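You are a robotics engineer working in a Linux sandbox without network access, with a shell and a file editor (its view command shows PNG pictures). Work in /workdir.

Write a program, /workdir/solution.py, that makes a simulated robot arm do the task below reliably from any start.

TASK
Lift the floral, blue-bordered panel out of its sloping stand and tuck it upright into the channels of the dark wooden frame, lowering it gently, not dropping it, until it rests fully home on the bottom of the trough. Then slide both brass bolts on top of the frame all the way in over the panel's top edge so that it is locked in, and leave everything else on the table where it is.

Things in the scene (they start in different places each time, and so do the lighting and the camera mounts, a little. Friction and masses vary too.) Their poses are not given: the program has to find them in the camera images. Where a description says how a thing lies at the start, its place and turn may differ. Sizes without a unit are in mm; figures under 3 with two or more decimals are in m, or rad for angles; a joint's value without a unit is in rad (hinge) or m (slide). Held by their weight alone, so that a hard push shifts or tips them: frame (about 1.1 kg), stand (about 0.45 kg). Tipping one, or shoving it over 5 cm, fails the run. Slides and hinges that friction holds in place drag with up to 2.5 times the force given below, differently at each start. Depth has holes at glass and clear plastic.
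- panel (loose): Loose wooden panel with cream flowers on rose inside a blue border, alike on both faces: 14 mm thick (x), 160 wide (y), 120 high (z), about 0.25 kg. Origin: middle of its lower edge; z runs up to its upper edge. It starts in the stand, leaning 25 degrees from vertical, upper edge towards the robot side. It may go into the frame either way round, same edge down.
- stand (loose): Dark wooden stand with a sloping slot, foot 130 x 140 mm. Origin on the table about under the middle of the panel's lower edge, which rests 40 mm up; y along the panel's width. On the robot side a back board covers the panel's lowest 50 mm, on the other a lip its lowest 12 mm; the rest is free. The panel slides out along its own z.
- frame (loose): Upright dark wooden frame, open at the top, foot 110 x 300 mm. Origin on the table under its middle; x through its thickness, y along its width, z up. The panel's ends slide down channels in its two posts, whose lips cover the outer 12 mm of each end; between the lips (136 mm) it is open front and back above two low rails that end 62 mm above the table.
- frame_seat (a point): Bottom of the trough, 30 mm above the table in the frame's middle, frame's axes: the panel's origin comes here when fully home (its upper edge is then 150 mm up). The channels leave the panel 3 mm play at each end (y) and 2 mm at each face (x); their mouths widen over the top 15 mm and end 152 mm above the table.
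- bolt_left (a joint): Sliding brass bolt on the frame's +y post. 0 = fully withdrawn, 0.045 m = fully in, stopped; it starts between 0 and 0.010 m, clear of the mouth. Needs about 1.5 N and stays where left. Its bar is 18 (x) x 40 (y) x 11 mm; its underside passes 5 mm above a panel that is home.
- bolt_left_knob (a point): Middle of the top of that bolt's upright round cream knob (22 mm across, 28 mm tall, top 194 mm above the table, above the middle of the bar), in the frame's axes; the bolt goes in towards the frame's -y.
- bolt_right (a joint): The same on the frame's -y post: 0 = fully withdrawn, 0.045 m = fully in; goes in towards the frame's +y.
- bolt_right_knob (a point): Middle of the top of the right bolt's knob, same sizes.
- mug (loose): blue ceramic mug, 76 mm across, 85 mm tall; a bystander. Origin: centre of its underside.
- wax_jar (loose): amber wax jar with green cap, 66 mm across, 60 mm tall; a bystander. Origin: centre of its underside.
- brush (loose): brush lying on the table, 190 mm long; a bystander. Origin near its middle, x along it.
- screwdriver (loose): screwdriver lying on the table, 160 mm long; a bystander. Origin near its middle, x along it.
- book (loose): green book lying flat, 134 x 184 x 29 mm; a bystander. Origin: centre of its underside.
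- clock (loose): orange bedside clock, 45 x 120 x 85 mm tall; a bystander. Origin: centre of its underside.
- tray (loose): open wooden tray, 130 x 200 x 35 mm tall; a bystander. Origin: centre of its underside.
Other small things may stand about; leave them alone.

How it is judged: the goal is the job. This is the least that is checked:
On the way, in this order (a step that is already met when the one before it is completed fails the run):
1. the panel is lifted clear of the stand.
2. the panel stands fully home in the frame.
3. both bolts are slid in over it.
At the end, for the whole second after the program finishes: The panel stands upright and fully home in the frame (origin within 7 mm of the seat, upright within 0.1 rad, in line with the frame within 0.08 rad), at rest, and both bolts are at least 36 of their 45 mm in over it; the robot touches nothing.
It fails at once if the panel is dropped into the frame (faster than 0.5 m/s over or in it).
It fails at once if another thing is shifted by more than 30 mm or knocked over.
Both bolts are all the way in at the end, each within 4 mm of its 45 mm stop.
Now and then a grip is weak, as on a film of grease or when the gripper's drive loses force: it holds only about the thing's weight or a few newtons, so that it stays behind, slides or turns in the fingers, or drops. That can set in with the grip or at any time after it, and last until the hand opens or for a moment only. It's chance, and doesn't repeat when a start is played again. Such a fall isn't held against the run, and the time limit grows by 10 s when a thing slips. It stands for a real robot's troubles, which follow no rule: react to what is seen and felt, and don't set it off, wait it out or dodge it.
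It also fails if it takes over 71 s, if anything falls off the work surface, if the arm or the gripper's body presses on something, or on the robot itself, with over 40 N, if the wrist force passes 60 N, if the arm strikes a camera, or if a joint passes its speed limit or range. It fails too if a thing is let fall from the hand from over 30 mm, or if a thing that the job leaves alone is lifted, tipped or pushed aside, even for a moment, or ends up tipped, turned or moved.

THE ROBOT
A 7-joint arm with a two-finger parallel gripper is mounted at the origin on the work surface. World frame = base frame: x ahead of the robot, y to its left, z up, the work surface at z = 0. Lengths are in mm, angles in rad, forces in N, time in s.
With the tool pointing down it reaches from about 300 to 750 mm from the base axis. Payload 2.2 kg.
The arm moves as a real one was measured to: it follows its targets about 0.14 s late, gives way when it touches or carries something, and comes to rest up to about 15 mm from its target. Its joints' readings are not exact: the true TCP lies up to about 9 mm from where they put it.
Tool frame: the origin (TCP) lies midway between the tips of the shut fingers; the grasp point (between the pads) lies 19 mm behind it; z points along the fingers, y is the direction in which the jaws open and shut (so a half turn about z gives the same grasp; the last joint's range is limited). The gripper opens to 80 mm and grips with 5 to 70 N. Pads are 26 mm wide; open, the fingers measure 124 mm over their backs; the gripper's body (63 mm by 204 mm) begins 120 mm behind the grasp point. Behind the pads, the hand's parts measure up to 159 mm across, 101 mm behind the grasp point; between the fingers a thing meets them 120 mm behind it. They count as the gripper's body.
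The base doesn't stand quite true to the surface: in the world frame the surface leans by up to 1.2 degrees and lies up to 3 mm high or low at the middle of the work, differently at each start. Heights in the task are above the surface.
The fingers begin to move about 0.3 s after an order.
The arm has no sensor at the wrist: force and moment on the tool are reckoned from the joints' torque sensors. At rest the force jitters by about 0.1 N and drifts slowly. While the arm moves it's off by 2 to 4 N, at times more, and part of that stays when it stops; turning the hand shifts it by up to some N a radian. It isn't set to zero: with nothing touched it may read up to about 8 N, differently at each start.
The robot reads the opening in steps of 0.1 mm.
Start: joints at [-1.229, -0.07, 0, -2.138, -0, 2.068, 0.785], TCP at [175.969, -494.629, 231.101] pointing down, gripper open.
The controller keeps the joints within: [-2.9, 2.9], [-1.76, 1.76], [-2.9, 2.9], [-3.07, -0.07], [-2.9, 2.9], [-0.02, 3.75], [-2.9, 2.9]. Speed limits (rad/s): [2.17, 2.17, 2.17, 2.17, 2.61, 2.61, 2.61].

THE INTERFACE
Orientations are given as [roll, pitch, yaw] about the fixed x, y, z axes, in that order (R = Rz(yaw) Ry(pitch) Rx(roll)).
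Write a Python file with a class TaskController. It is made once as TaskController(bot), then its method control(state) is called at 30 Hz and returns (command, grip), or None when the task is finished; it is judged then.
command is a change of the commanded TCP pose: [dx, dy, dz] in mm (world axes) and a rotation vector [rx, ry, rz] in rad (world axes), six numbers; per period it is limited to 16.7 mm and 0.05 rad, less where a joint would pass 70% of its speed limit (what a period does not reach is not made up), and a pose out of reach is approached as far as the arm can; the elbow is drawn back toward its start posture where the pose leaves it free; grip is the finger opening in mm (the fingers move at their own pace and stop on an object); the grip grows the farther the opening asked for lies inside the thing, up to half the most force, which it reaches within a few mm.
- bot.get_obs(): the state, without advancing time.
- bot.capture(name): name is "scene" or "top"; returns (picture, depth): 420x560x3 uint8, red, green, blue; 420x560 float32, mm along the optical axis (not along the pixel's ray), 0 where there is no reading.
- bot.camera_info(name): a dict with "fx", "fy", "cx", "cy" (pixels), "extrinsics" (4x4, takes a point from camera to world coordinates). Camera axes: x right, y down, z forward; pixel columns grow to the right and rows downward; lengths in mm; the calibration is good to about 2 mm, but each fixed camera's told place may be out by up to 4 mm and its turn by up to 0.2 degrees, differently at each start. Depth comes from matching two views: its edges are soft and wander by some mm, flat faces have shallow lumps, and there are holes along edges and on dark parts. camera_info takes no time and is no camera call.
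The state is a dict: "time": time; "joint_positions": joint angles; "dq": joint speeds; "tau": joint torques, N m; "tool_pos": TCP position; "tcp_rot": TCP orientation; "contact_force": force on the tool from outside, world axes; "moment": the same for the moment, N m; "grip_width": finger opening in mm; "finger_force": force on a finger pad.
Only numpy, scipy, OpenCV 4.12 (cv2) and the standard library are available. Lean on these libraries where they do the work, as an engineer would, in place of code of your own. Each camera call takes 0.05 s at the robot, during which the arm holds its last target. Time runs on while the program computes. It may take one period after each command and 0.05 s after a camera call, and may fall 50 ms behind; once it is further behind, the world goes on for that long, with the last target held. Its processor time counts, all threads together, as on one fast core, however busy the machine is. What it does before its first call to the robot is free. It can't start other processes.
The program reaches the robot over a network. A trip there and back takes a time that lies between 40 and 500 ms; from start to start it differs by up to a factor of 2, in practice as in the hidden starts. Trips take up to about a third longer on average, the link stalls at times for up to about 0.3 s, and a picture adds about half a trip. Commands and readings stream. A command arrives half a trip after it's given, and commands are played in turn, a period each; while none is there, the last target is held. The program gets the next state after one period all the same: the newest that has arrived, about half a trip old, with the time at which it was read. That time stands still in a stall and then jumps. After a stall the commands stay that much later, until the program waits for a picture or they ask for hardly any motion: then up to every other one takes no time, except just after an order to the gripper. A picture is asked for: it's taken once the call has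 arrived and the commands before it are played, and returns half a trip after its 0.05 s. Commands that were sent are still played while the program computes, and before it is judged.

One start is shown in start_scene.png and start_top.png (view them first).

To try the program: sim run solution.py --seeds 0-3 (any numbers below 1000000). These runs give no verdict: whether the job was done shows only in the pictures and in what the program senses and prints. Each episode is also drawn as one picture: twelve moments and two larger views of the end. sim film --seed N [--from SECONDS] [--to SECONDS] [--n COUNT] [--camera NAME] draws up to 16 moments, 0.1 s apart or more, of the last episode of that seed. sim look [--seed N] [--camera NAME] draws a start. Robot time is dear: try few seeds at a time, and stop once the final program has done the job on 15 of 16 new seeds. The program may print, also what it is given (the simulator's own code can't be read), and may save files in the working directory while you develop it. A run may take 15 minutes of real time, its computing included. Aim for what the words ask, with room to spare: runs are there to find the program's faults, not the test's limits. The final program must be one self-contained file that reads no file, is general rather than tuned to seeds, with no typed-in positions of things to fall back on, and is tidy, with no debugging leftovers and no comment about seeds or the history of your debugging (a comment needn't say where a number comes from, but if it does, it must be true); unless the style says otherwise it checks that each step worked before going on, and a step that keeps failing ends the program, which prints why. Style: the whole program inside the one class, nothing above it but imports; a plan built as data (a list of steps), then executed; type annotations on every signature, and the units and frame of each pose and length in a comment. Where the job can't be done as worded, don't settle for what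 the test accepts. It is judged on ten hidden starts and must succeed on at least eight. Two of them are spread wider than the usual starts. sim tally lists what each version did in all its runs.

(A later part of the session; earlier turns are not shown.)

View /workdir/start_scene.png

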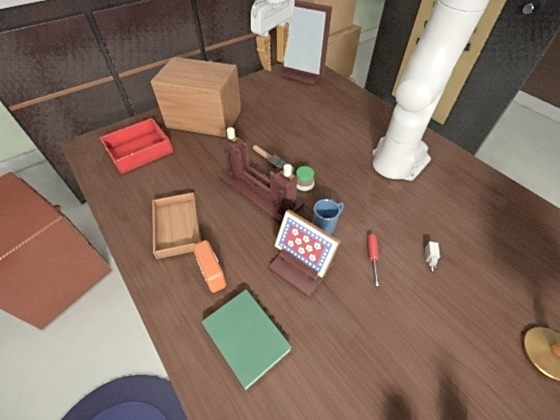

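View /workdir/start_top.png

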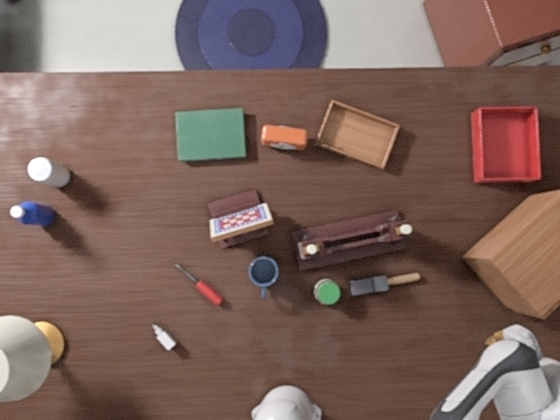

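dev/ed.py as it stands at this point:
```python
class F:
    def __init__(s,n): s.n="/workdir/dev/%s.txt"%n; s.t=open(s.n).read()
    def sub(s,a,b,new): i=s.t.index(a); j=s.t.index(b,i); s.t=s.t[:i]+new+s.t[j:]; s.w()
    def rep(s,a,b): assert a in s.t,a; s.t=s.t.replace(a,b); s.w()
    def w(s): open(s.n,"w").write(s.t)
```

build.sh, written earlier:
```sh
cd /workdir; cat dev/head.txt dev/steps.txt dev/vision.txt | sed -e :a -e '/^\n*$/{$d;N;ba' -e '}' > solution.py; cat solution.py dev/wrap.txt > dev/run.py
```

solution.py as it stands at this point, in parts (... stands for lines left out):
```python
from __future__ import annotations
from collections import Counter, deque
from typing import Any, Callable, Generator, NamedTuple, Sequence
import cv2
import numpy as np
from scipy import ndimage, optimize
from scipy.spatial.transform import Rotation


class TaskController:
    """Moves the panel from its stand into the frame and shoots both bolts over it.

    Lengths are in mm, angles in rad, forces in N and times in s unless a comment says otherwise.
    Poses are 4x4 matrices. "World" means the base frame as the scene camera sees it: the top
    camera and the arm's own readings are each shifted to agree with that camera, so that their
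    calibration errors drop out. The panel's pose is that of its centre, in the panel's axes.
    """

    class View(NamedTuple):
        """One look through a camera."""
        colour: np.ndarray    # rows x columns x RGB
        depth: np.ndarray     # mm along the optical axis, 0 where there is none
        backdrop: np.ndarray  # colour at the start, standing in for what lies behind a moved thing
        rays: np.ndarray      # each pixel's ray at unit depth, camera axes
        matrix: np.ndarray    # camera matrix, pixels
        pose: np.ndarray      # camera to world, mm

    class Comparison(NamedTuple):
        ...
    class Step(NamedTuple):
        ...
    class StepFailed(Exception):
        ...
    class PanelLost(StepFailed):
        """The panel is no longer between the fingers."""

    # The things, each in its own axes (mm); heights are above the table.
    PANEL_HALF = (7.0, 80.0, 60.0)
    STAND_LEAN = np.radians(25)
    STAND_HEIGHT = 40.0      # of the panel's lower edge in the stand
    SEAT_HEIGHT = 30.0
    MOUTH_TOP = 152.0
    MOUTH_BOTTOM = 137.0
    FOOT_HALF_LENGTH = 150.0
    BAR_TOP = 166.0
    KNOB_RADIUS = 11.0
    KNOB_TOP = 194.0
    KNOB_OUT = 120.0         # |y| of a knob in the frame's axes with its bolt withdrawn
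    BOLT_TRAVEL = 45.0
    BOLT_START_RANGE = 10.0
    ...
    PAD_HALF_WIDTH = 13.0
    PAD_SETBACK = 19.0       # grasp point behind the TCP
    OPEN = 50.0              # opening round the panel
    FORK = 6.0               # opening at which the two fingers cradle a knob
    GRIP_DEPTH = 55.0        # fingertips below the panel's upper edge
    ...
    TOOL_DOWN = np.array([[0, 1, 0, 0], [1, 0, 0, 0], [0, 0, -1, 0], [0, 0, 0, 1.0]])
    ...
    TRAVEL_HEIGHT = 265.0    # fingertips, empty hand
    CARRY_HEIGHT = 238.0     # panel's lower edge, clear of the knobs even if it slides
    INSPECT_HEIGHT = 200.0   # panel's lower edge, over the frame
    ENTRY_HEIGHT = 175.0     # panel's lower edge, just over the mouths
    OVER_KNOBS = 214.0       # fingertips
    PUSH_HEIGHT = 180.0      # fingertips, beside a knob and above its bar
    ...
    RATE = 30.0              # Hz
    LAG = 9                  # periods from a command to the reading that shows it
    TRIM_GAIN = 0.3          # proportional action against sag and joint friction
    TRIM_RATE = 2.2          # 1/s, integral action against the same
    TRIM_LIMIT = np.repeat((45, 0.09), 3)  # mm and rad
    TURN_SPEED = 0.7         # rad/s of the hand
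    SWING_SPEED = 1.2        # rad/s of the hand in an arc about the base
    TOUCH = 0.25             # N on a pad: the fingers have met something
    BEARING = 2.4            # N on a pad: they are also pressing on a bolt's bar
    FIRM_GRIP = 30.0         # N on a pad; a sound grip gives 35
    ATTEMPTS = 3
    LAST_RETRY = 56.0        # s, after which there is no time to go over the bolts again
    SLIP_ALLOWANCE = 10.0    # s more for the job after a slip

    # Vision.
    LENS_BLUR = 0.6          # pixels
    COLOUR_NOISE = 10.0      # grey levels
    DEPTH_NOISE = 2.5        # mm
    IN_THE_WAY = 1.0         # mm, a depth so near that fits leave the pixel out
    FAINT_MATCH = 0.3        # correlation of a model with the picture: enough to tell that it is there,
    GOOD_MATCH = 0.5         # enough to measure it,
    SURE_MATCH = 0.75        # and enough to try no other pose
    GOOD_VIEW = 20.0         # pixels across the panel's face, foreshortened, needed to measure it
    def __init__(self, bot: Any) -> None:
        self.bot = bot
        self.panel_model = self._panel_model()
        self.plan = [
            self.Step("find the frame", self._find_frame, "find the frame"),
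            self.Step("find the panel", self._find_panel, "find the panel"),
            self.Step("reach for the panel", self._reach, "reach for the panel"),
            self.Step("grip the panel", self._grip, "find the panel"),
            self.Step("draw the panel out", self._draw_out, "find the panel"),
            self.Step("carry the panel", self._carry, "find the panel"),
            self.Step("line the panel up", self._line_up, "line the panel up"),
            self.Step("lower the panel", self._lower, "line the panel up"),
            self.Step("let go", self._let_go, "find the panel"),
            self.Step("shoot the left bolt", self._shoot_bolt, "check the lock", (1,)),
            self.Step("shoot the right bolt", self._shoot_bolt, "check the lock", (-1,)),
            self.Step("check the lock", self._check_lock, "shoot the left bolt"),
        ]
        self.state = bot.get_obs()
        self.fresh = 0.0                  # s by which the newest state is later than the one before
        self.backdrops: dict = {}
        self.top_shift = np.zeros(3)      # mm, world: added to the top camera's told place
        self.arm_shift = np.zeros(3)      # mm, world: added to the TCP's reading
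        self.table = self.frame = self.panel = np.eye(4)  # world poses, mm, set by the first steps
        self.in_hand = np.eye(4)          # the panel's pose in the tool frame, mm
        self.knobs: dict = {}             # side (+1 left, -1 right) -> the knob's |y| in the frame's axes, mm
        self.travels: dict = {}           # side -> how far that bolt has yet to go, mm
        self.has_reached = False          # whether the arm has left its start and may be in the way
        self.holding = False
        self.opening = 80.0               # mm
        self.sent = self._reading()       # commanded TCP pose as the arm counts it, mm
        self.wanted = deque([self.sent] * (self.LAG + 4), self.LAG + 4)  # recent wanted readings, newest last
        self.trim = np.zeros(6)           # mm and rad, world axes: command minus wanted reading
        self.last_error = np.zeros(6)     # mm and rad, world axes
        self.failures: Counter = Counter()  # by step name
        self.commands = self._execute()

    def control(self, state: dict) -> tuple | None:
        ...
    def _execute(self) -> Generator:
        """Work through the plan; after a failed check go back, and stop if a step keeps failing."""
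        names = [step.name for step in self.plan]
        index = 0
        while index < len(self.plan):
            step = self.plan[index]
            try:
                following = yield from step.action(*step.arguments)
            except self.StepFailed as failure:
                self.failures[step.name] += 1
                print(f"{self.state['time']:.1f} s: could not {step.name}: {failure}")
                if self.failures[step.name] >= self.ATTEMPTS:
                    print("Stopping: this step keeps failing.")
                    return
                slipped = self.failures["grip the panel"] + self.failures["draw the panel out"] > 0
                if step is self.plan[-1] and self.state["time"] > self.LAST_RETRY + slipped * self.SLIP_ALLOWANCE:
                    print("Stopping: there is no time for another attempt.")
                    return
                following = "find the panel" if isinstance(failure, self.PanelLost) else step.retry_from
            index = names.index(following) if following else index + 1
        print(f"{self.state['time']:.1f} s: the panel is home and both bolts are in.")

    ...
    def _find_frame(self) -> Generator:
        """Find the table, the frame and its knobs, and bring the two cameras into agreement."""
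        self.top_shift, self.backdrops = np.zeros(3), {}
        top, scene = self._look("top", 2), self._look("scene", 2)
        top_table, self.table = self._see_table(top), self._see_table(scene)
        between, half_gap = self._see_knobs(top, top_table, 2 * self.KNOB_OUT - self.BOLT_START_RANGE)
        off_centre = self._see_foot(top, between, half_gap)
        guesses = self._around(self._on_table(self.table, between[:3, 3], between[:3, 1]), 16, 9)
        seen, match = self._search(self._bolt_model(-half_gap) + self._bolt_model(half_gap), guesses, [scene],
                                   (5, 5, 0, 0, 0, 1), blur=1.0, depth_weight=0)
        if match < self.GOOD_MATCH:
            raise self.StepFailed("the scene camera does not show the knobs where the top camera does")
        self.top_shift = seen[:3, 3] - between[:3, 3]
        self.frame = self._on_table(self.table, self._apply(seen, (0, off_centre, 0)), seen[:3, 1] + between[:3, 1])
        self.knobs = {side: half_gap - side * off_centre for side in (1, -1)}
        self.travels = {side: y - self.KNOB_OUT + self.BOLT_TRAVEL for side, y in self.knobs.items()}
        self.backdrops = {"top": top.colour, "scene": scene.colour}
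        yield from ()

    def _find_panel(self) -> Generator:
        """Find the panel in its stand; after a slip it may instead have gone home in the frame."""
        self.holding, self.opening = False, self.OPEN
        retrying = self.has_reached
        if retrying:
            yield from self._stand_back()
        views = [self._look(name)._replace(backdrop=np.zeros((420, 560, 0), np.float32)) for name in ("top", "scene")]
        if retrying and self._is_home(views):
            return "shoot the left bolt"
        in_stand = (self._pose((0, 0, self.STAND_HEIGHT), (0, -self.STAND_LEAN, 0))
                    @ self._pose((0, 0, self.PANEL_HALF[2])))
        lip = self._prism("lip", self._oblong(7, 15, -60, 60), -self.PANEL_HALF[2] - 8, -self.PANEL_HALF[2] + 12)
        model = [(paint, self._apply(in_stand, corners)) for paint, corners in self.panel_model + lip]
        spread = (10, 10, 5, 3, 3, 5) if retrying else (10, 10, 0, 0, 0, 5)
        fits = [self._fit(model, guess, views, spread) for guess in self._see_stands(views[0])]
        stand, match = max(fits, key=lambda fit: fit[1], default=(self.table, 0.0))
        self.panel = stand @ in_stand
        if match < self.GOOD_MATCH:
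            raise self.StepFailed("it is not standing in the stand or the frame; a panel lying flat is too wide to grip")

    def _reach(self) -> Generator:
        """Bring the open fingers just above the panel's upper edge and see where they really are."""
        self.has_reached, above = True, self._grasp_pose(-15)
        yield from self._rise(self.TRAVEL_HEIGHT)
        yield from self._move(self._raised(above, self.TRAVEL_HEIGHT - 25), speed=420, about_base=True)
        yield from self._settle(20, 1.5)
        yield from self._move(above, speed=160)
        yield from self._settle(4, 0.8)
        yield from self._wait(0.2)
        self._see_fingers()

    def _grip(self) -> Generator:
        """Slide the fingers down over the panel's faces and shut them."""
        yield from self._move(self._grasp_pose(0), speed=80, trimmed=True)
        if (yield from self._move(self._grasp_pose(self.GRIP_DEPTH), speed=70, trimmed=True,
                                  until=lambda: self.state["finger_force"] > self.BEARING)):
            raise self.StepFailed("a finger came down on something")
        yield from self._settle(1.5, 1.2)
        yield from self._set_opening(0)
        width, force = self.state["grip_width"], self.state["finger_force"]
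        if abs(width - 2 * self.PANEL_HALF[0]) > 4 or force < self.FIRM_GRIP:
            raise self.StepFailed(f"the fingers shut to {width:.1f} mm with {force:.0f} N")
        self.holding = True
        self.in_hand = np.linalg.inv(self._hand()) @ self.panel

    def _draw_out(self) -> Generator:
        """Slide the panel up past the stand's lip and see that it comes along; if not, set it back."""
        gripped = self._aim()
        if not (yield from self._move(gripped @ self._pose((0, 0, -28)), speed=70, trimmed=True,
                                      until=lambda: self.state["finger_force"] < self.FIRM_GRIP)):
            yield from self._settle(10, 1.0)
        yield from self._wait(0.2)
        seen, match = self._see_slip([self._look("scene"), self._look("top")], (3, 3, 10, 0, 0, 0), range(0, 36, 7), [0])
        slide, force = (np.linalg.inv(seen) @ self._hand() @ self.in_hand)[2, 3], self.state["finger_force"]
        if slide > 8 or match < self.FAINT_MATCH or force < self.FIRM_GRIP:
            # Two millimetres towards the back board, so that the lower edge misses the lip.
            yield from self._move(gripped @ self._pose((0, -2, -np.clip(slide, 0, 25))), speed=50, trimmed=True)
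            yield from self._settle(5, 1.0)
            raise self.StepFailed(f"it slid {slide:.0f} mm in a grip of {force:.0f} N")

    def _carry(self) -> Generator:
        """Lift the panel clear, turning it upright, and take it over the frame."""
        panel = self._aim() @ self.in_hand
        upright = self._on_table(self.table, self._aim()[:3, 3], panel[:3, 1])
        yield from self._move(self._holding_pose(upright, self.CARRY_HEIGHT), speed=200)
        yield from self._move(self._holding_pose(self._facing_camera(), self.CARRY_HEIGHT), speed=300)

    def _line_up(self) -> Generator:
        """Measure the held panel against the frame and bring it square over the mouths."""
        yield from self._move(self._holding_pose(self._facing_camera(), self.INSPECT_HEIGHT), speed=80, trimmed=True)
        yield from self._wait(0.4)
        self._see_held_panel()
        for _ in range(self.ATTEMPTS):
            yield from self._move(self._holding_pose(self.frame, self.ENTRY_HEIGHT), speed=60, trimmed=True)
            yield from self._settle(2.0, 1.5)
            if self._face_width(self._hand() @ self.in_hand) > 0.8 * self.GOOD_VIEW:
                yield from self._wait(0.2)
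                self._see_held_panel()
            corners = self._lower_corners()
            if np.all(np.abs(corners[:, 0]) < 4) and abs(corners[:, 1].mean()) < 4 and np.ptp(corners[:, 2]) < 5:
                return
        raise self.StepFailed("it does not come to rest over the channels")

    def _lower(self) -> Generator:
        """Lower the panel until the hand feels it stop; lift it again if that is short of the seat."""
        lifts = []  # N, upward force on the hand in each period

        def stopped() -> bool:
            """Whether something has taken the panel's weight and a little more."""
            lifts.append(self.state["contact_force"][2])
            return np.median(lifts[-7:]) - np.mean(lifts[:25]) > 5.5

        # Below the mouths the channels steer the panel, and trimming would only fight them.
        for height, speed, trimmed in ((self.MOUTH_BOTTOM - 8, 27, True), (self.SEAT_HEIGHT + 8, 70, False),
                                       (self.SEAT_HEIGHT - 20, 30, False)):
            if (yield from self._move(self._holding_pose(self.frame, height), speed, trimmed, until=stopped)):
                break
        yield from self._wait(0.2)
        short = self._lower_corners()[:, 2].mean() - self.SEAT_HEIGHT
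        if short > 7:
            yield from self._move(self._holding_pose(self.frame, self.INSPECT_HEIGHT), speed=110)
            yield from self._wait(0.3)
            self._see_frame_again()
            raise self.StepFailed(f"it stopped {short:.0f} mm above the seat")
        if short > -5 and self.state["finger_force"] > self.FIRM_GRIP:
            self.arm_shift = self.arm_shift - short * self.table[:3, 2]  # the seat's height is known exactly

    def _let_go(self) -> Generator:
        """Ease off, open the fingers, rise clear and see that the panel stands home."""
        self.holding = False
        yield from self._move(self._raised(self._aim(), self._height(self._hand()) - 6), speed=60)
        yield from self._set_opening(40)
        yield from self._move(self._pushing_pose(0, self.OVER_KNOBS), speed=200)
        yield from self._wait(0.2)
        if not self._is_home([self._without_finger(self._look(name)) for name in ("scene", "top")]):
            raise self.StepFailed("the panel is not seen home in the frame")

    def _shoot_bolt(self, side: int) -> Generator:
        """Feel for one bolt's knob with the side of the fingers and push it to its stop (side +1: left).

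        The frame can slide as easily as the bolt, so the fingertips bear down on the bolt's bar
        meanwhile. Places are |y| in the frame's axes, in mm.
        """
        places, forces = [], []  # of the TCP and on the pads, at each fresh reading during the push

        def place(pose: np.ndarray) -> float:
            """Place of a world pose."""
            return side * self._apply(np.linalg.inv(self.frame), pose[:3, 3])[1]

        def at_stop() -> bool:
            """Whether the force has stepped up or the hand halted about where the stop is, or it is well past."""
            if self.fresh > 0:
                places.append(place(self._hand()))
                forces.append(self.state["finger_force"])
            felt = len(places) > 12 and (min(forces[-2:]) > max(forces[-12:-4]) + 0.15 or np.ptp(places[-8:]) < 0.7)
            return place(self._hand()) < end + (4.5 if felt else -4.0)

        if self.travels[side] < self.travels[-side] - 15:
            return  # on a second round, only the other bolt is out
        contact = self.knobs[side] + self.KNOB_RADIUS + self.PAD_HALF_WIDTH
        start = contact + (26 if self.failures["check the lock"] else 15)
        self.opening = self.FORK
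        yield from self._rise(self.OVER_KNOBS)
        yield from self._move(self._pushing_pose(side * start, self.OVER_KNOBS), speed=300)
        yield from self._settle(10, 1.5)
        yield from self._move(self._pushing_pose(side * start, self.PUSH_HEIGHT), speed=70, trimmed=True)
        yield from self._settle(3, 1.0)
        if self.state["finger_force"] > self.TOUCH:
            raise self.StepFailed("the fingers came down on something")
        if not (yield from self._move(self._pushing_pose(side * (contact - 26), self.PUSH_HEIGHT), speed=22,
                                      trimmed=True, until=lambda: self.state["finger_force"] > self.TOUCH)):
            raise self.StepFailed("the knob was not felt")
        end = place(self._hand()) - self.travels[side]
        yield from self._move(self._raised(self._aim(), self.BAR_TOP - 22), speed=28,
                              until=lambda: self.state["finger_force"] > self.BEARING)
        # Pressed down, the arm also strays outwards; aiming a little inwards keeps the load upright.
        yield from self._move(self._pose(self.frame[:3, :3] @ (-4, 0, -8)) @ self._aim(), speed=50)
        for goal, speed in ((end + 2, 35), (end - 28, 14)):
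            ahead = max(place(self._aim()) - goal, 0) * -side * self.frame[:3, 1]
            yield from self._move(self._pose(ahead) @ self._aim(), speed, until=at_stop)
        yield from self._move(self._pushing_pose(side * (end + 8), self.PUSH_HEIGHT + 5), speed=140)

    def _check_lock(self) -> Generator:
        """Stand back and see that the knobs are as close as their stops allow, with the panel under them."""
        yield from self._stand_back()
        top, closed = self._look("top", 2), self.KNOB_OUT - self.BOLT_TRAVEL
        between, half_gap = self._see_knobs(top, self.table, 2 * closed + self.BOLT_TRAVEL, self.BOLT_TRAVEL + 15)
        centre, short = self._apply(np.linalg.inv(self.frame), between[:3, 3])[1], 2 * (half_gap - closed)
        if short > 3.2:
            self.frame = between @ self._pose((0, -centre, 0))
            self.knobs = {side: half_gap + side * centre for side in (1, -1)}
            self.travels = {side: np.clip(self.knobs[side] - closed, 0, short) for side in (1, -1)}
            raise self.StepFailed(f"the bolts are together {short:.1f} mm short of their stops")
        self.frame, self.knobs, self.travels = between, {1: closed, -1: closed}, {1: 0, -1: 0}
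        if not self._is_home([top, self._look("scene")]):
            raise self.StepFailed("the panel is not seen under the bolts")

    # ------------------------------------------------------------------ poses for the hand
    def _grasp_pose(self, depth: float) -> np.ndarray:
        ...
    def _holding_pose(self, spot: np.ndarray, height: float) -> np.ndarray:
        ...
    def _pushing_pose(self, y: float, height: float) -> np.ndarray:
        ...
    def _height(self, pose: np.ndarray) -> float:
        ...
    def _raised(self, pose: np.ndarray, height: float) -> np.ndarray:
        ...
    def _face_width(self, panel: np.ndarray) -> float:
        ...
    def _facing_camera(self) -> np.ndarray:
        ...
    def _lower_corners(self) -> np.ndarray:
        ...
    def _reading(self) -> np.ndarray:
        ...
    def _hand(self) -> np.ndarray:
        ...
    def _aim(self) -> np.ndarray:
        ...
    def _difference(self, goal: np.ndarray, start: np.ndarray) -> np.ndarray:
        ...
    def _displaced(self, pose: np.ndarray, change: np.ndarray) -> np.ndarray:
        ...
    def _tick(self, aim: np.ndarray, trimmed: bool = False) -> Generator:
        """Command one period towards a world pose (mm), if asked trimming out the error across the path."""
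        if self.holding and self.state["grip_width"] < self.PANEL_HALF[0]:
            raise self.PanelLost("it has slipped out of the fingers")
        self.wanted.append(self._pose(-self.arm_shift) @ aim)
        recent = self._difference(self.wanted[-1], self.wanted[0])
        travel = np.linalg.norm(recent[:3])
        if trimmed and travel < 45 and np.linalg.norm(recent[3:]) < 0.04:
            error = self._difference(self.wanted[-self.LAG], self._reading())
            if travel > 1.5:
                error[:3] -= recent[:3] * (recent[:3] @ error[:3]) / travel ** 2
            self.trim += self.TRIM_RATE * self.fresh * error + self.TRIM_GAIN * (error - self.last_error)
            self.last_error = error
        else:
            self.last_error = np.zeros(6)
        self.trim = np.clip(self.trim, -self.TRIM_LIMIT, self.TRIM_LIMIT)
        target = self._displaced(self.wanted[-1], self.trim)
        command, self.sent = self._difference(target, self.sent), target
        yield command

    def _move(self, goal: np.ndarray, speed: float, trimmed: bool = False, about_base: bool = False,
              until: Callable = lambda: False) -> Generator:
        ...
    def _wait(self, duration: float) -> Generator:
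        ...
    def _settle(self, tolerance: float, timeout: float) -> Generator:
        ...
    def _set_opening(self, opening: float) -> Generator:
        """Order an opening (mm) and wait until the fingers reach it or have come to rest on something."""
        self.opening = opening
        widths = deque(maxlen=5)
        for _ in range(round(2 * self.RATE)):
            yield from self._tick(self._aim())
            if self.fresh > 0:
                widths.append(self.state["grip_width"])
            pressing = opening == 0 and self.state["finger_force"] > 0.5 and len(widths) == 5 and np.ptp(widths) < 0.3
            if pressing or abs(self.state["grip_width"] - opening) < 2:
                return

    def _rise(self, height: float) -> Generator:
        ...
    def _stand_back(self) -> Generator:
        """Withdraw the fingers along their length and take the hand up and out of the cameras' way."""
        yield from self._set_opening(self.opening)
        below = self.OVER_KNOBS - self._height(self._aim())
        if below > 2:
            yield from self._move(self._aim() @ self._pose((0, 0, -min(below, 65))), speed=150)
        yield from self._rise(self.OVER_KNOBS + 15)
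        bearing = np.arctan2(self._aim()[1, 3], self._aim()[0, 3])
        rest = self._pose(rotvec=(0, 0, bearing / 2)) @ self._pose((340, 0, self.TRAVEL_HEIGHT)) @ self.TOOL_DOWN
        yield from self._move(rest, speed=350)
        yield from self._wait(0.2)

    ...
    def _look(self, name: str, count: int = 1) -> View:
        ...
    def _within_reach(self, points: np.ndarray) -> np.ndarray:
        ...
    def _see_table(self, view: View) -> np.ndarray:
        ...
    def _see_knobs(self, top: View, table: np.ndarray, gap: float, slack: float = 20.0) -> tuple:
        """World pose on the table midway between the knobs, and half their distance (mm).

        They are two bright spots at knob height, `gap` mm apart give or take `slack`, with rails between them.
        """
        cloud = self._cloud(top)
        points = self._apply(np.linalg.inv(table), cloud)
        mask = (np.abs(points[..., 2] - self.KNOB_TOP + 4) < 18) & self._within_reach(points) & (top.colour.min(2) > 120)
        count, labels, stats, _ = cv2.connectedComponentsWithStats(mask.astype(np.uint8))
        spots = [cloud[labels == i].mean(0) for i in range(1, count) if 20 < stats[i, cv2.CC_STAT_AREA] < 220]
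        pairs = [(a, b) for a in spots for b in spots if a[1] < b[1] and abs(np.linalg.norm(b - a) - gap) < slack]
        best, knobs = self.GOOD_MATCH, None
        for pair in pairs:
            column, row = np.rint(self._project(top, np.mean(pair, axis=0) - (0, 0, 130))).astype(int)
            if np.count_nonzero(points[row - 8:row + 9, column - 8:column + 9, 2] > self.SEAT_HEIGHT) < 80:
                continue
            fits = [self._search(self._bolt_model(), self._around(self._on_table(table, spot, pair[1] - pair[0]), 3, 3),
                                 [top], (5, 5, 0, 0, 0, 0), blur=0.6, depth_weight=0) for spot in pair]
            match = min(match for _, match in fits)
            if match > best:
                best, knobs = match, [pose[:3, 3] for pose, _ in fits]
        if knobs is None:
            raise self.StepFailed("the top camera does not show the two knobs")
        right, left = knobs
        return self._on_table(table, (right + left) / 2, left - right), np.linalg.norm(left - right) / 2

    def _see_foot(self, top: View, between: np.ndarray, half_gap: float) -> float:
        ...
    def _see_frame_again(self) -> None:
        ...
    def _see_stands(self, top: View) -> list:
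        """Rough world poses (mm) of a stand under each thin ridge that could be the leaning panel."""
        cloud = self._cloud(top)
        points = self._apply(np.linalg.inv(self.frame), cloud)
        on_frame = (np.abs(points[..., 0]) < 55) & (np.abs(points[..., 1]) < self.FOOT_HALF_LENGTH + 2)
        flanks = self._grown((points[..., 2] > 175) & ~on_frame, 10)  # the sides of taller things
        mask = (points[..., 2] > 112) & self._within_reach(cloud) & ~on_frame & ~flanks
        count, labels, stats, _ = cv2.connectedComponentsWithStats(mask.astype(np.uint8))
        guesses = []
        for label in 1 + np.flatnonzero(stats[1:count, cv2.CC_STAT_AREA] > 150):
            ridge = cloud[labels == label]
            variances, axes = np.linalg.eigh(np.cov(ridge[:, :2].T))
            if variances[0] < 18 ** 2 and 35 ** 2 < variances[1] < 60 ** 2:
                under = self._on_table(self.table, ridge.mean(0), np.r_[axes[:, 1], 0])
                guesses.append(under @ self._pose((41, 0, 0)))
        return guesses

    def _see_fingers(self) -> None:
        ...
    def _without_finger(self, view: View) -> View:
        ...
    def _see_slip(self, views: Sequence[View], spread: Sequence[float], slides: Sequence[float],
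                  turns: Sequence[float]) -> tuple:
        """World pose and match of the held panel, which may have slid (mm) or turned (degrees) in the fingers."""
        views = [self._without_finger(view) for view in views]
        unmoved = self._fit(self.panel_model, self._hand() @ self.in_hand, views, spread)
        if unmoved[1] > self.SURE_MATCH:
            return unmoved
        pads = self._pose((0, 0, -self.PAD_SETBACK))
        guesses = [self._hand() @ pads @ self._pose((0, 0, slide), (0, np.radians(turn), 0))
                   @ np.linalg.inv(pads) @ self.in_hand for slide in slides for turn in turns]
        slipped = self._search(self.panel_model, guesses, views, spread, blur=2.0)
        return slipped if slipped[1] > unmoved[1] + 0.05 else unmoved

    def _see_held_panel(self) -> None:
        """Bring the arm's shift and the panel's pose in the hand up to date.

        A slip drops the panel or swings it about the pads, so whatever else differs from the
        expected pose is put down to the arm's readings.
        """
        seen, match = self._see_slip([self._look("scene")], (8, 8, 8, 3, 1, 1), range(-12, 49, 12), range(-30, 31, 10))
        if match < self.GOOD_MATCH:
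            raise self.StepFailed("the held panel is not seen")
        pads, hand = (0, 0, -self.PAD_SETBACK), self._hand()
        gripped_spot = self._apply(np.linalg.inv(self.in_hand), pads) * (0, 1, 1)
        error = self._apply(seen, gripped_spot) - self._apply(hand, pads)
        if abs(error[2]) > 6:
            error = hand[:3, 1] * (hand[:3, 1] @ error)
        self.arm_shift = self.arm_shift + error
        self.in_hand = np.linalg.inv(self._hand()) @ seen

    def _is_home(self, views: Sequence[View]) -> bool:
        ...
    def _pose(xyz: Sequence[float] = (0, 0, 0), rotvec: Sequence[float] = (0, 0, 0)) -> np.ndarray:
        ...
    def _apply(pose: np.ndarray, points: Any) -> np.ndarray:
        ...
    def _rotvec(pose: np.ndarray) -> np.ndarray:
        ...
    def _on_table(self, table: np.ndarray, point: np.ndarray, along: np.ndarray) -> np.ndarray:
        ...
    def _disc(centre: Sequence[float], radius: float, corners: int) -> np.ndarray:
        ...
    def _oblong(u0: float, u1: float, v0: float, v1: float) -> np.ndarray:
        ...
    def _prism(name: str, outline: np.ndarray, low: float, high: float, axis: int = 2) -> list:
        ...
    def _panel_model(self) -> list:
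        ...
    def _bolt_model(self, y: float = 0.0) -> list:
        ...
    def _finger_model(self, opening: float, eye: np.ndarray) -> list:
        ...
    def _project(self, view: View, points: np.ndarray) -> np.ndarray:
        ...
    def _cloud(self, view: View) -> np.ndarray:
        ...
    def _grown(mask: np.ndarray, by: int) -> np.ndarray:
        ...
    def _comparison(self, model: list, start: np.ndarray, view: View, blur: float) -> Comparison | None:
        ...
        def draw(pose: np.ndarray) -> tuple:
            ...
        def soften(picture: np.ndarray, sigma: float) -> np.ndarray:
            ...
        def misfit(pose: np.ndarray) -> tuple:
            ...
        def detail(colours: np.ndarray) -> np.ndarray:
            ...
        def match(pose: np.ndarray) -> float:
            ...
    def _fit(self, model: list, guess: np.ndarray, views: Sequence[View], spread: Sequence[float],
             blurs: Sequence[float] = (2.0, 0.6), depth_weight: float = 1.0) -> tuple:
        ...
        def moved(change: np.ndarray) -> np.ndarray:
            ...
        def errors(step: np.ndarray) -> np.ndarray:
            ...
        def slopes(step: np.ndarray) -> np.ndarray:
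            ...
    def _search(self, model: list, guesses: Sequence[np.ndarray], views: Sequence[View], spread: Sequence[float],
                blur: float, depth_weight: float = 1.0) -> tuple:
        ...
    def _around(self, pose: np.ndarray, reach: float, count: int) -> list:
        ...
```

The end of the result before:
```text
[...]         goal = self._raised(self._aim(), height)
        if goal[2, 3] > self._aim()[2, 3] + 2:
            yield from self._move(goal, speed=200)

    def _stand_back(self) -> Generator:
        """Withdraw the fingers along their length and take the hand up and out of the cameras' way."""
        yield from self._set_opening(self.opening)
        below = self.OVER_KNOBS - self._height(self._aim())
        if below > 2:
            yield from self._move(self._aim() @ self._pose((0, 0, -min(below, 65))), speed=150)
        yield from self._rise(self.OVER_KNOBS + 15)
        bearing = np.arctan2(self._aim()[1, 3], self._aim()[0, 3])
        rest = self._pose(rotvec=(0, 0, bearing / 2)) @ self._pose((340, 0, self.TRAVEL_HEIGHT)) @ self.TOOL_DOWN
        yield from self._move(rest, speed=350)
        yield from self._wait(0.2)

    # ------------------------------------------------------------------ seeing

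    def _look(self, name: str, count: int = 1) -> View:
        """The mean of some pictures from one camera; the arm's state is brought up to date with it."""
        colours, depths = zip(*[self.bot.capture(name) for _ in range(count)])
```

```bash
cd /workdir/dev; python3 - <<'E'
from ed import F
s=F("steps")
s.rep('''            pressing = opening == 0 and self.state["finger_force"] > 0.5 and len(widths) == 5 and np.ptp(widths) < 0.3
            if pressing or abs''','''            shut = opening == 0 and len(widths) == 5 and np.ptp(widths) < 0.3 and widths[-1] < self.OPEN / 2
            if shut or abs''')
s.rep('''        if match < self.GOOD_MATCH:
            raise self.StepFailed("the held panel''','''        if match < self.FAINT_MATCH:
            raise self.StepFailed("the held panel''')
s.rep("it is not standing in the stand or the frame; a panel lying flat is too wide to grip","it is in neither the stand nor the frame, and lying flat it is too wide to grip")
s.rep('''        seen, match = self._see_slip([self._look("scene"), self._look("top")], (3, 3, 10, 0, 0, 0), range(0, 36, 7), [0])
        slide, force = (np.linalg.inv(seen) @ self._hand() @ self.in_hand)[2, 3], self.state["finger_force"]
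''','''        views = [self._look("scene"), self._look("top")]
        seen, match = self._see_slip(views, (3, 3, 10, 0, 0, 0), slides=range(0, 36, 7), turns=[0])
        slide = (np.linalg.inv(seen) @ self._hand() @ self.in_hand)[2, 3]  # mm down the panel's z
        force = self.state["finger_force"]
''')
s.rep('''        gripped = self._aim()
''','''        gripped = self._aim()  # world pose of the TCP, mm; the shifts from it are in the tool frame
''')
s.rep('''        mask = (np.abs(points[..., 2] - self.KNOB_TOP + 4) < 18) & self._within_reach(points) & (top.colour.min(2) > 120)
''','''        bright = top.colour.min(2) > 120
        mask = bright & (np.abs(points[..., 2] - self.KNOB_TOP + 4) < 18) & self._within_reach(points)
''')
s.rep('''        in_stand = (self''','''        # The panel's pose in the stand's axes, and the stand's lip in the panel's axes, mm.
        in_stand = (self''')
s.rep('''        views = [self._look(name)._replace(backdrop=np.zeros((420, 560, 0), np.float32)) for name in ("top", "scene")]
''','''        views = [self._look(name) for name in ("top", "scene")]
        views = [view._replace(backdrop=view.backdrop[..., :0]) for view in views]  # it would show the panel too
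''')
s.rep('''        self.has_reached, above = True, self._grasp_pose(-15)
''','''        self.has_reached = True
        above = self._grasp_pose(-15)  # world pose, mm
''')
s.rep('''        panel = self._aim() @ self.in_hand
        upright = self._on_table(self.table, self._aim()[:3, 3], panel[:3, 1])
''','''        panel = self._aim() @ self.in_hand  # world poses, mm
        upright = self._on_table(self.table, self._aim()[:3, 3], panel[:3, 1])
''')
s.rep("- self.SEAT_HEIGHT\n        if short > 7","- self.SEAT_HEIGHT  # mm above the seat\n        if short > 7")
s.rep('''        centre, short = self._apply(np.linalg.inv(self.frame), between[:3, 3])[1], 2 * (half_gap - closed)
''','''        centre = self._apply(np.linalg.inv(self.frame), between[:3, 3])[1]  # mm along the frame's y
        short = 2 * (half_gap - closed)  # mm, both bolts together
''')
s.rep('''            raise self.StepFailed("the panel is not seen under the bolts")
''','''            raise self.StepFailed("the panel is not seen under the bolts")
        print(f"The knobs are {2 * half_gap:.1f} mm apart; at their stops they are {2 * closed:.0f} mm apart.")
''')
s.rep("        pads = self._pose((0, 0, -self.PAD_SETBACK))\n","        pads = self._pose((0, 0, -self.PAD_SETBACK))  # tool frame, mm\n")
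s.rep("        pads, hand = (0, 0, -self.PAD_SETBACK), self._hand()\n","        pads, hand = (0, 0, -self.PAD_SETBACK), self._hand()  # tool frame and world, mm\n")
s.rep("pads) * (0, 1, 1)\n","pads) * (0, 1, 1)  # panel's axes, mm\n")
s.rep("        bearing = np.arctan2(self._aim()[1, 3], self._aim()[0, 3])\n","        # A world pose (mm) close to the base, half way round to straight ahead.\n        bearing = np.arctan2(self._aim()[1, 3], self._aim()[0, 3])\n")
s.rep("        off_centre = self._see_foot(top, between, half_gap)\n","        off_centre = self._see_foot(top, between, half_gap)  # mm along the frame's y\n")
s.rep("        points = self._apply(np.linalg.inv(table), cloud)\n","        points = self._apply(np.linalg.inv(table), cloud)  # table's axes, mm\n")
s.rep("        points = self._apply(np.linalg.inv(self.frame), cloud)\n","        points = self._apply(np.linalg.inv(self.frame), cloud)  # frame's axes, mm\n")
s.rep("guesses.append(under @ self._pose((41, 0, 0)))","guesses.append(under @ self._pose((41, 0, 0)))  # the ridge leans 41 mm back from the origin")
s.rep("        # Pressed down, the arm also strays outwards; aiming a little inwards keeps the load upright.\n","        # Press harder (mm, frame's axes), aiming a little inwards since the loaded arm strays outwards.\n")
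h=F("head"); h.rep("    MOUTH_TOP = 152.0\n","")
h.rep("    Poses are 4x4 matrices.","    Speeds are in mm/s. Poses are 4x4 matrices. A model is a list of faces, each a paint's name and\n    its corners.")
h.sub("    its corners.",'    """\n\n    class View','''    its corners. "World" means the base frame as the scene camera sees it: the top camera and the
    arm's own readings are each shifted to agree with that camera, so that their calibration errors
    drop out. The panel's pose is that of its centre, in the panel's axes.
''')
E
cd ..; sh dev/build.sh; awk 'length>120{print FILENAME": "FNR": "length}' solution.py; sim run solution.py --seeds 100-103
```

```text
seed 100: ran (49.1 s, 2.58 s of it while the program computed)
  peaks (forces smoothed over 0.04 s; joint_speed as a share of its limit): {'wrist_N': 11.91, 'joint_speed': 0.52}
  printed:
    The knobs are 150.3 mm apart; at their stops they are 150 mm apart.
    47.8 s: the panel is home and both bolts are in.
seed 101: stopped at 71.00 s: out of time (71.0 s, 2.92 s of it while the program computed)
  peaks (forces smoothed over 0.04 s; joint_speed as a share of its limit): {'wrist_N': 12.57, 'joint_speed': 0.57}
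  printed:
    13.5 s: could not draw the panel out: it slid -1 mm in a grip of 30 N
    25.9 s: could not draw the panel out: it slid -1 mm in a grip of 24 N
seed 102: ran (46.35 s, 1.23 s of it while the program computed)
  peaks (forces smoothed over 0.04 s; joint_speed as a share of its limit): {'wrist_N': 11.0, 'joint_speed': 0.58}
  printed:
    The knobs are 150.4 mm apart; at their stops they are 150 mm apart.
    45.0 s: the panel is home and both bolts are in.
seed 103: ran (48.95 s, 1.8 s of it while the program computed)
  peaks (forces smoothed over 0.04 s; joint_speed as a share of its limit): {'wrist_N': 12.01, 'joint_speed': 0.5}
  printed:
    The knobs are 149.6 mm apart; at their stops they are 150 mm apart.
    47.6 s: the panel is home and both bolts are in.
seed 100 drawn, picture: /workdir/pics/film_44_100.png
seed 101 drawn, picture: /workdir/pics/film_44_101.png
seed 102 drawn, picture: /workdir/pics/film_44_102.png
seed 103 drawn, picture: /workdir/pics/film_44_103.png
4 run
```

```bash
cd /workdir/dev; python3 - <<'E'
from ed import F
s=F("steps")
s.sub("    def _grip(self)","        yield from self._set_opening(0)",'''    def _straddle(self) -> Generator:
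        """Slide the open fingers down over the panel's faces; after a poor grip, open them where they are."""
        if self.opening > 0:
            yield from self._move(self._grasp_pose(0), speed=80, trimmed=True)
        else:
            self.holding = False
            yield from self._set_opening(self.OPEN)
            views = [self._without_finger(self._look(name)) for name in ("scene", "top")]
            seen, match = self._fit(self.panel_model, self.panel, views, (3, 3, 10, 0, 0, 0))
            if match < self.GOOD_MATCH or np.linalg.norm(seen[:3, 3] - self.panel[:3, 3]) > 7:
                raise self.StepFailed("it has not come to rest where it stood")
        if (yield from self._move(self._grasp_pose(self.GRIP_DEPTH), speed=70, trimmed=True,
                                  until=lambda: self.state["finger_force"] > self.BEARING)):
            raise self.StepFailed("a finger came down on something")
        yield from self._settle(2.0, 1.0)

    def _grip(self) -> Generator:
        """Shut the fingers and feel that they have the panel firmly."""
''')
s.rep('''            # Two millimetres towards''','''            self.slipped |= slide > 8
            # Two millimetres towards''')
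s.rep('''            raise self.PanelLost("it has slipped''','''            self.slipped = True
            raise self.PanelLost("it has slipped''')
s.rep("        for _ in range(self.ATTEMPTS):\n","        for _ in range(3):\n")
h=F("head")
h.rep('''            self.Step("grip the panel", self._grip, "find the panel"),
            self.Step("draw the panel out", self._draw_out, "find the panel"),
''','''            self.Step("straddle the panel", self._straddle, "find the panel"),
            self.Step("grip the panel", self._grip, "straddle the panel"),
            self.Step("draw the panel out", self._draw_out, "straddle the panel"),
''')
h.sub("                slipped = self.failures","                    print(\"Stopping: there","""                deadline = self.LAST_RETRY + self.slipped * self.SLIP_ALLOWANCE
                if step is self.plan[-1] and self.state["time"] > deadline:
""")
h.rep("        self.holding = False\n","        self.holding = False\n        self.slipped = False              # whether the panel has slipped, which allows more time\n")
h.rep("ATTEMPTS = 3","ATTEMPTS = 4")
E
cd ..; sh dev/build.sh
cat dev/run.py - > dev/injC.py <<'E'
W=TaskController
class TaskController(W):
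    "the first two draw-outs are treated as weak: one at once, one after the full lift"
    n=0
    def _draw_out(s):
        s.n+=1
        if s.n==1: s.FIRM_GRIP=40
        if s.n==2:
            def see(*a,**k): s.FIRM_GRIP=40; del s._see_slip; return W._see_slip(s,*a,**k)
            s._see_slip=see
        try: yield from W._draw_out(s)
        finally: s.FIRM_GRIP=30
E
sim run dev/injC.py --seeds 3,101,0 | grep -v "printed\|drawn\|foot\|search\|corners"
```

```text
seed 3: ran (60.73 s, 3.98 s of it while the program computed)
  peaks (forces smoothed over 0.04 s; joint_speed as a share of its limit): {'wrist_N': 14.28, 'joint_speed': 0.53}
    0.0 > find the frame
         knobs half gap 113.6 [618.5 144.3   1.7   0.2  -1.2   2.2]
    0.7 > find the panel
         fit panel q 0.80 [ 0.7 -3.   0.  -0.   0.   0.8] cpu 0.15 view -0
    2.0 > reach for the panel
         fit fin q 0.57 [-0.9 -4.8  3.1  0.  -0.   0. ] cpu 0.08 
    7.6 > straddle the panel
    9.3 > grip the panel
    10.2 > draw the panel out
         fit panel q 0.65 [3.6 0.2 3.4 0.  0.  0. ] cpu 0.16 view 15
         fit panel q 0.44 [ 4.  -6.  11.5  0.   0.   0. ] cpu 0.17 view 14
         fit panel q 0.63 [ 3.4 -0.6  9.   0.   0.   0. ] cpu 0.12 view 15
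         fit panel q 0.65 [3.6 0.2 3.4 0.  0.  0. ] cpu 0.16 view 15
    11.9 s: could not draw the panel out: it slid -3 mm in a grip of 35 N
    11.9 > straddle the panel
         fit panel q 0.72 [1.  3.7 1.4 0.  0.  0. ] cpu 0.13 view 15
    13.8 > grip the panel
    14.8 > draw the panel out
         fit panel q 0.78 [ 2.3  3.6  1.9 -0.   0.  -0. ] cpu 0.09 view 15
    18.2 s: could not draw the panel out: it slid -2 mm in a grip of 35 N
    18.2 > straddle the panel
         fit panel q 0.75 [-4.2  1.8  3.3  0.   0.   0. ] cpu 0.18 view 15
    21.1 > grip the panel
    22.1 > draw the panel out
         fit panel q 0.70 [ 0.7  2.5  3.7 -0.   0.   0. ] cpu 0.15 view 16
         fit panel q 0.69 [ 0.7  2.4 17.7 -0.   0.   0. ] cpu 0.17 view 16
         fit panel q 0.70 [ 0.5  2.3  9.9 -0.   0.   0. ] cpu 0.11 view 16
         fit panel q 0.70 [ 0.7  2.5  3.7 -0.   0.   0. ] cpu 0.14 view 16
    23.9 > carry the panel
    27.4 > line the panel up
         fit panel q 0.73 [-0.1  5.8  3.8 -0.   1.1  0.7] cpu 0.24 view 22
         fit panel q 0.74 [-0.3  2.4  2.7 -9.6  1.   0.5] cpu 0.21 view 22
         fit panel q 0.73 [-0.3  5.9 15.3  0.3  1.1  0.5] cpu 0.20 view 22
         fit panel q 0.73 [-0.1  5.8  3.8 -0.   1.1  0.7] cpu 0.24 view 22
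         fit panel q 0.81 [ 0.2 -0.2 -0.2  0.5  0.  -0.3] cpu 0.15 view 21
    32.1 > lower the panel
         lowered [  1.2  81.7  30.5   1.  -78.3  29.5]
    36.5 > let go
         fit panel q 0.84 [-0.6  0.  -0.4 -0.   0.  -0. ] cpu 0.03 view 15
    39.3 > shoot the left bolt
    47.4 > shoot the right bolt
    55.9 > check the lock
         knobs half gap 75.5 [ 0.7  0.4  0.  -0.   0.   0. ]
         fit panel q 0.74 [-1.5 -0.  -0.9 -0.   0.  -0. ] cpu 0.04 view 15
    The knobs are 150.9 mm apart; at their stops they are 150 mm apart.
    59.3 s: the panel is home and both bolts are in.
    saved 618_145
seed 101: ran (69.05 s, 2.93 s of it while the program computed)
  peaks (forces smoothed over 0.04 s; joint_speed as a share of its limit): {'wrist_N': 10.69, 'joint_speed': 0.57}
    0.0 > find the frame
         knobs half gap 114.1 [572.3 306.8 -11.1  -0.6  -1.2   2.4]
    0.6 > find the panel
         fit panel q 0.91 [ 0.  -2.2 -0.   0.   0.   1.5] cpu 0.16 view 16
    1.9 > reach for the panel
         fit fin q 0.50 [ 4.8  1.8  3.7  0.  -0.  -0. ] cpu 0.07 
    7.6 > straddle the panel
    10.3 > grip the panel
    11.5 > draw the panel out
         fit panel q 0.81 [1.1 0.2 1.2 0.  0.  0. ] cpu 0.14 view 33
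    12.9 s: could not draw the panel out: it slid -1 mm in a grip of 35 N
    12.9 > straddle the panel
         fit panel q 0.80 [ 0.9  0.6  2.5 -0.   0.  -0. ] cpu 0.16 view 33
    14.6 > grip the panel
    15.6 > draw the panel out
         fit panel q 0.90 [ 0.8 -0.3 -0.4  0.   0.   0. ] cpu 0.11 view 33
    18.9 s: could not draw the panel out: it slid 0 mm in a grip of 35 N
    18.9 > straddle the panel
         fit panel q 0.85 [-6.6  1.3  3.6 -0.   0.  -0. ] cpu 0.18 view 33
    20.1 s: could not straddle the panel: it has not come to rest where it stood
    20.1 > find the panel
         fit panel q 0.82 [-15.5   0.  -59.8   0.    0.    0. ] cpu 0.13 view 17
         fit panel q 0.91 [ 5.  -4.5  0.7  0.4 -2.   2. ] cpu 0.26 view 18
    23.8 > reach for the panel
         fit fin q 0.50 [-0.7 -1.3  1.6  0.   0.   0. ] cpu 0.09 
    27.8 > straddle the panel
    30.2 > grip the panel
    31.3 > draw the panel out
         fit panel q 0.92 [ 1.5  0.1 -0.1 -0.   0.  -0. ] cpu 0.18 view 34
    33.4 > carry the panel
    36.9 > line the panel up
         fit panel q 0.77 [-3.1  1.3  2.1 -0.4  0.3  0.3] cpu 0.20 view 30
         fit panel q 0.77 [ 0.6 -0.7  0.5 -0.1 -0.   0.4] cpu 0.24 view 28
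    39.7 > lower the panel
         lowered [  1.5  81.2  30.4   1.7 -78.8  29.6]
    44.4 > let go
         fit panel q 0.78 [-0.9  0.  -1.7  0.   0.   0. ] cpu 0.06 view 19
    47.1 > shoot the left bolt
    55.6 > shoot the right bolt
    64.2 > check the lock
         knobs half gap 75.7 [-0.8  1.6  0.  -0.   0.  -0.1]
         fit panel q 0.73 [ 0.1 -0.  -1.3 -0.   0.   0. ] cpu 0.05 view 19
    The knobs are 151.4 mm apart; at their stops they are 150 mm apart.
    67.6 s: the panel is home and both bolts are in.
    saved 571_304
seed 0: ran (69.49 s, 2.62 s of it while the program computed)
  peaks (forces smoothed over 0.04 s; joint_speed as a share of its limit): {'wrist_N': 12.02, 'joint_speed': 0.54}
    0.0 > find the frame
         knobs half gap 116.2 [539.4 -81.8   2.3   0.7   0.1 -12.3]
    0.6 > find the panel
         fit panel q 0.89 [ 0.5  4.7  0.  -0.   0.  -1.4] cpu 0.15 view 17
    1.5 > reach for the panel
         fit fin q 0.86 [ 4.9 -5.2 -3.5  0.  -0.   0. ] cpu 0.09 
    7.8 > straddle the panel
    9.7 > grip the panel
    10.7 > draw the panel out
         fit panel q 0.79 [ 1.4  0.2  0.4 -0.   0.  -0. ] cpu 0.17 view 40
    11.9 s: could not draw the panel out: it slid -0 mm in a grip of 35 N
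    11.9 > straddle the panel
         fit panel q 0.76 [ 0.2  0.1  1.  -0.   0.  -0. ] cpu 0.18 view 40
    14.5 > grip the panel
    15.5 > draw the panel out
         fit panel q 0.87 [ 0.6 -0.1 -1.  -0.   0.  -0. ] cpu 0.15 view 42
    18.9 s: could not draw the panel out: it slid 1 mm in a grip of 35 N
    18.9 > straddle the panel
         fit panel q 0.75 [-6.1 -0.1  4.5 -0.   0.  -0. ] cpu 0.22 view 41
    20.1 s: could not straddle the panel: it has not come to rest where it stood
    20.1 > find the panel
         fit panel q 0.60 [  2.3   0.  -12.8  -0.    0.   -0. ] cpu 0.09 view 8
         fit panel q 0.90 [ 5.6  3.9  0.4 -0.4 -2.1  0.2] cpu 0.39 view 19
    23.8 > reach for the panel
         fit fin q 0.84 [-0.4  1.4 -4.1  0.  -0.  -0. ] cpu 0.08 
    28.4 > straddle the panel
    30.4 > grip the panel
    31.5 > draw the panel out
         fit panel q 0.87 [ 0.8 -0.3 -0.2  0.  -0.  -0. ] cpu 0.17 view 44
    33.5 > carry the panel
    36.9 > line the panel up
         fit panel q 0.75 [8.3 4.6 1.2 0.9 0.9 0.4] cpu 0.13 view 19
    40.0 > lower the panel
         lowered [  2.5  78.7  29.5   2.5 -81.3  30.5]
    44.6 > let go
         fit panel q 0.68 [-2.4 -0.   0.7 -0.   0.  -0. ] cpu 0.04 view 8
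    47.3 > shoot the left bolt
    55.5 > shoot the right bolt
    64.9 > check the lock
         knobs half gap 74.9 [-0.8  0.6  0.  -0.  -0.  -0. ]
         fit panel q 0.67 [-2.3 -0.  -0.1  0.   0.  -0. ] cpu 0.04 view 8
    The knobs are 149.7 mm apart; at their stops they are 150 mm apart.
    68.0 s: the panel is home and both bolts are in.
    saved 529_-88
3 run
```

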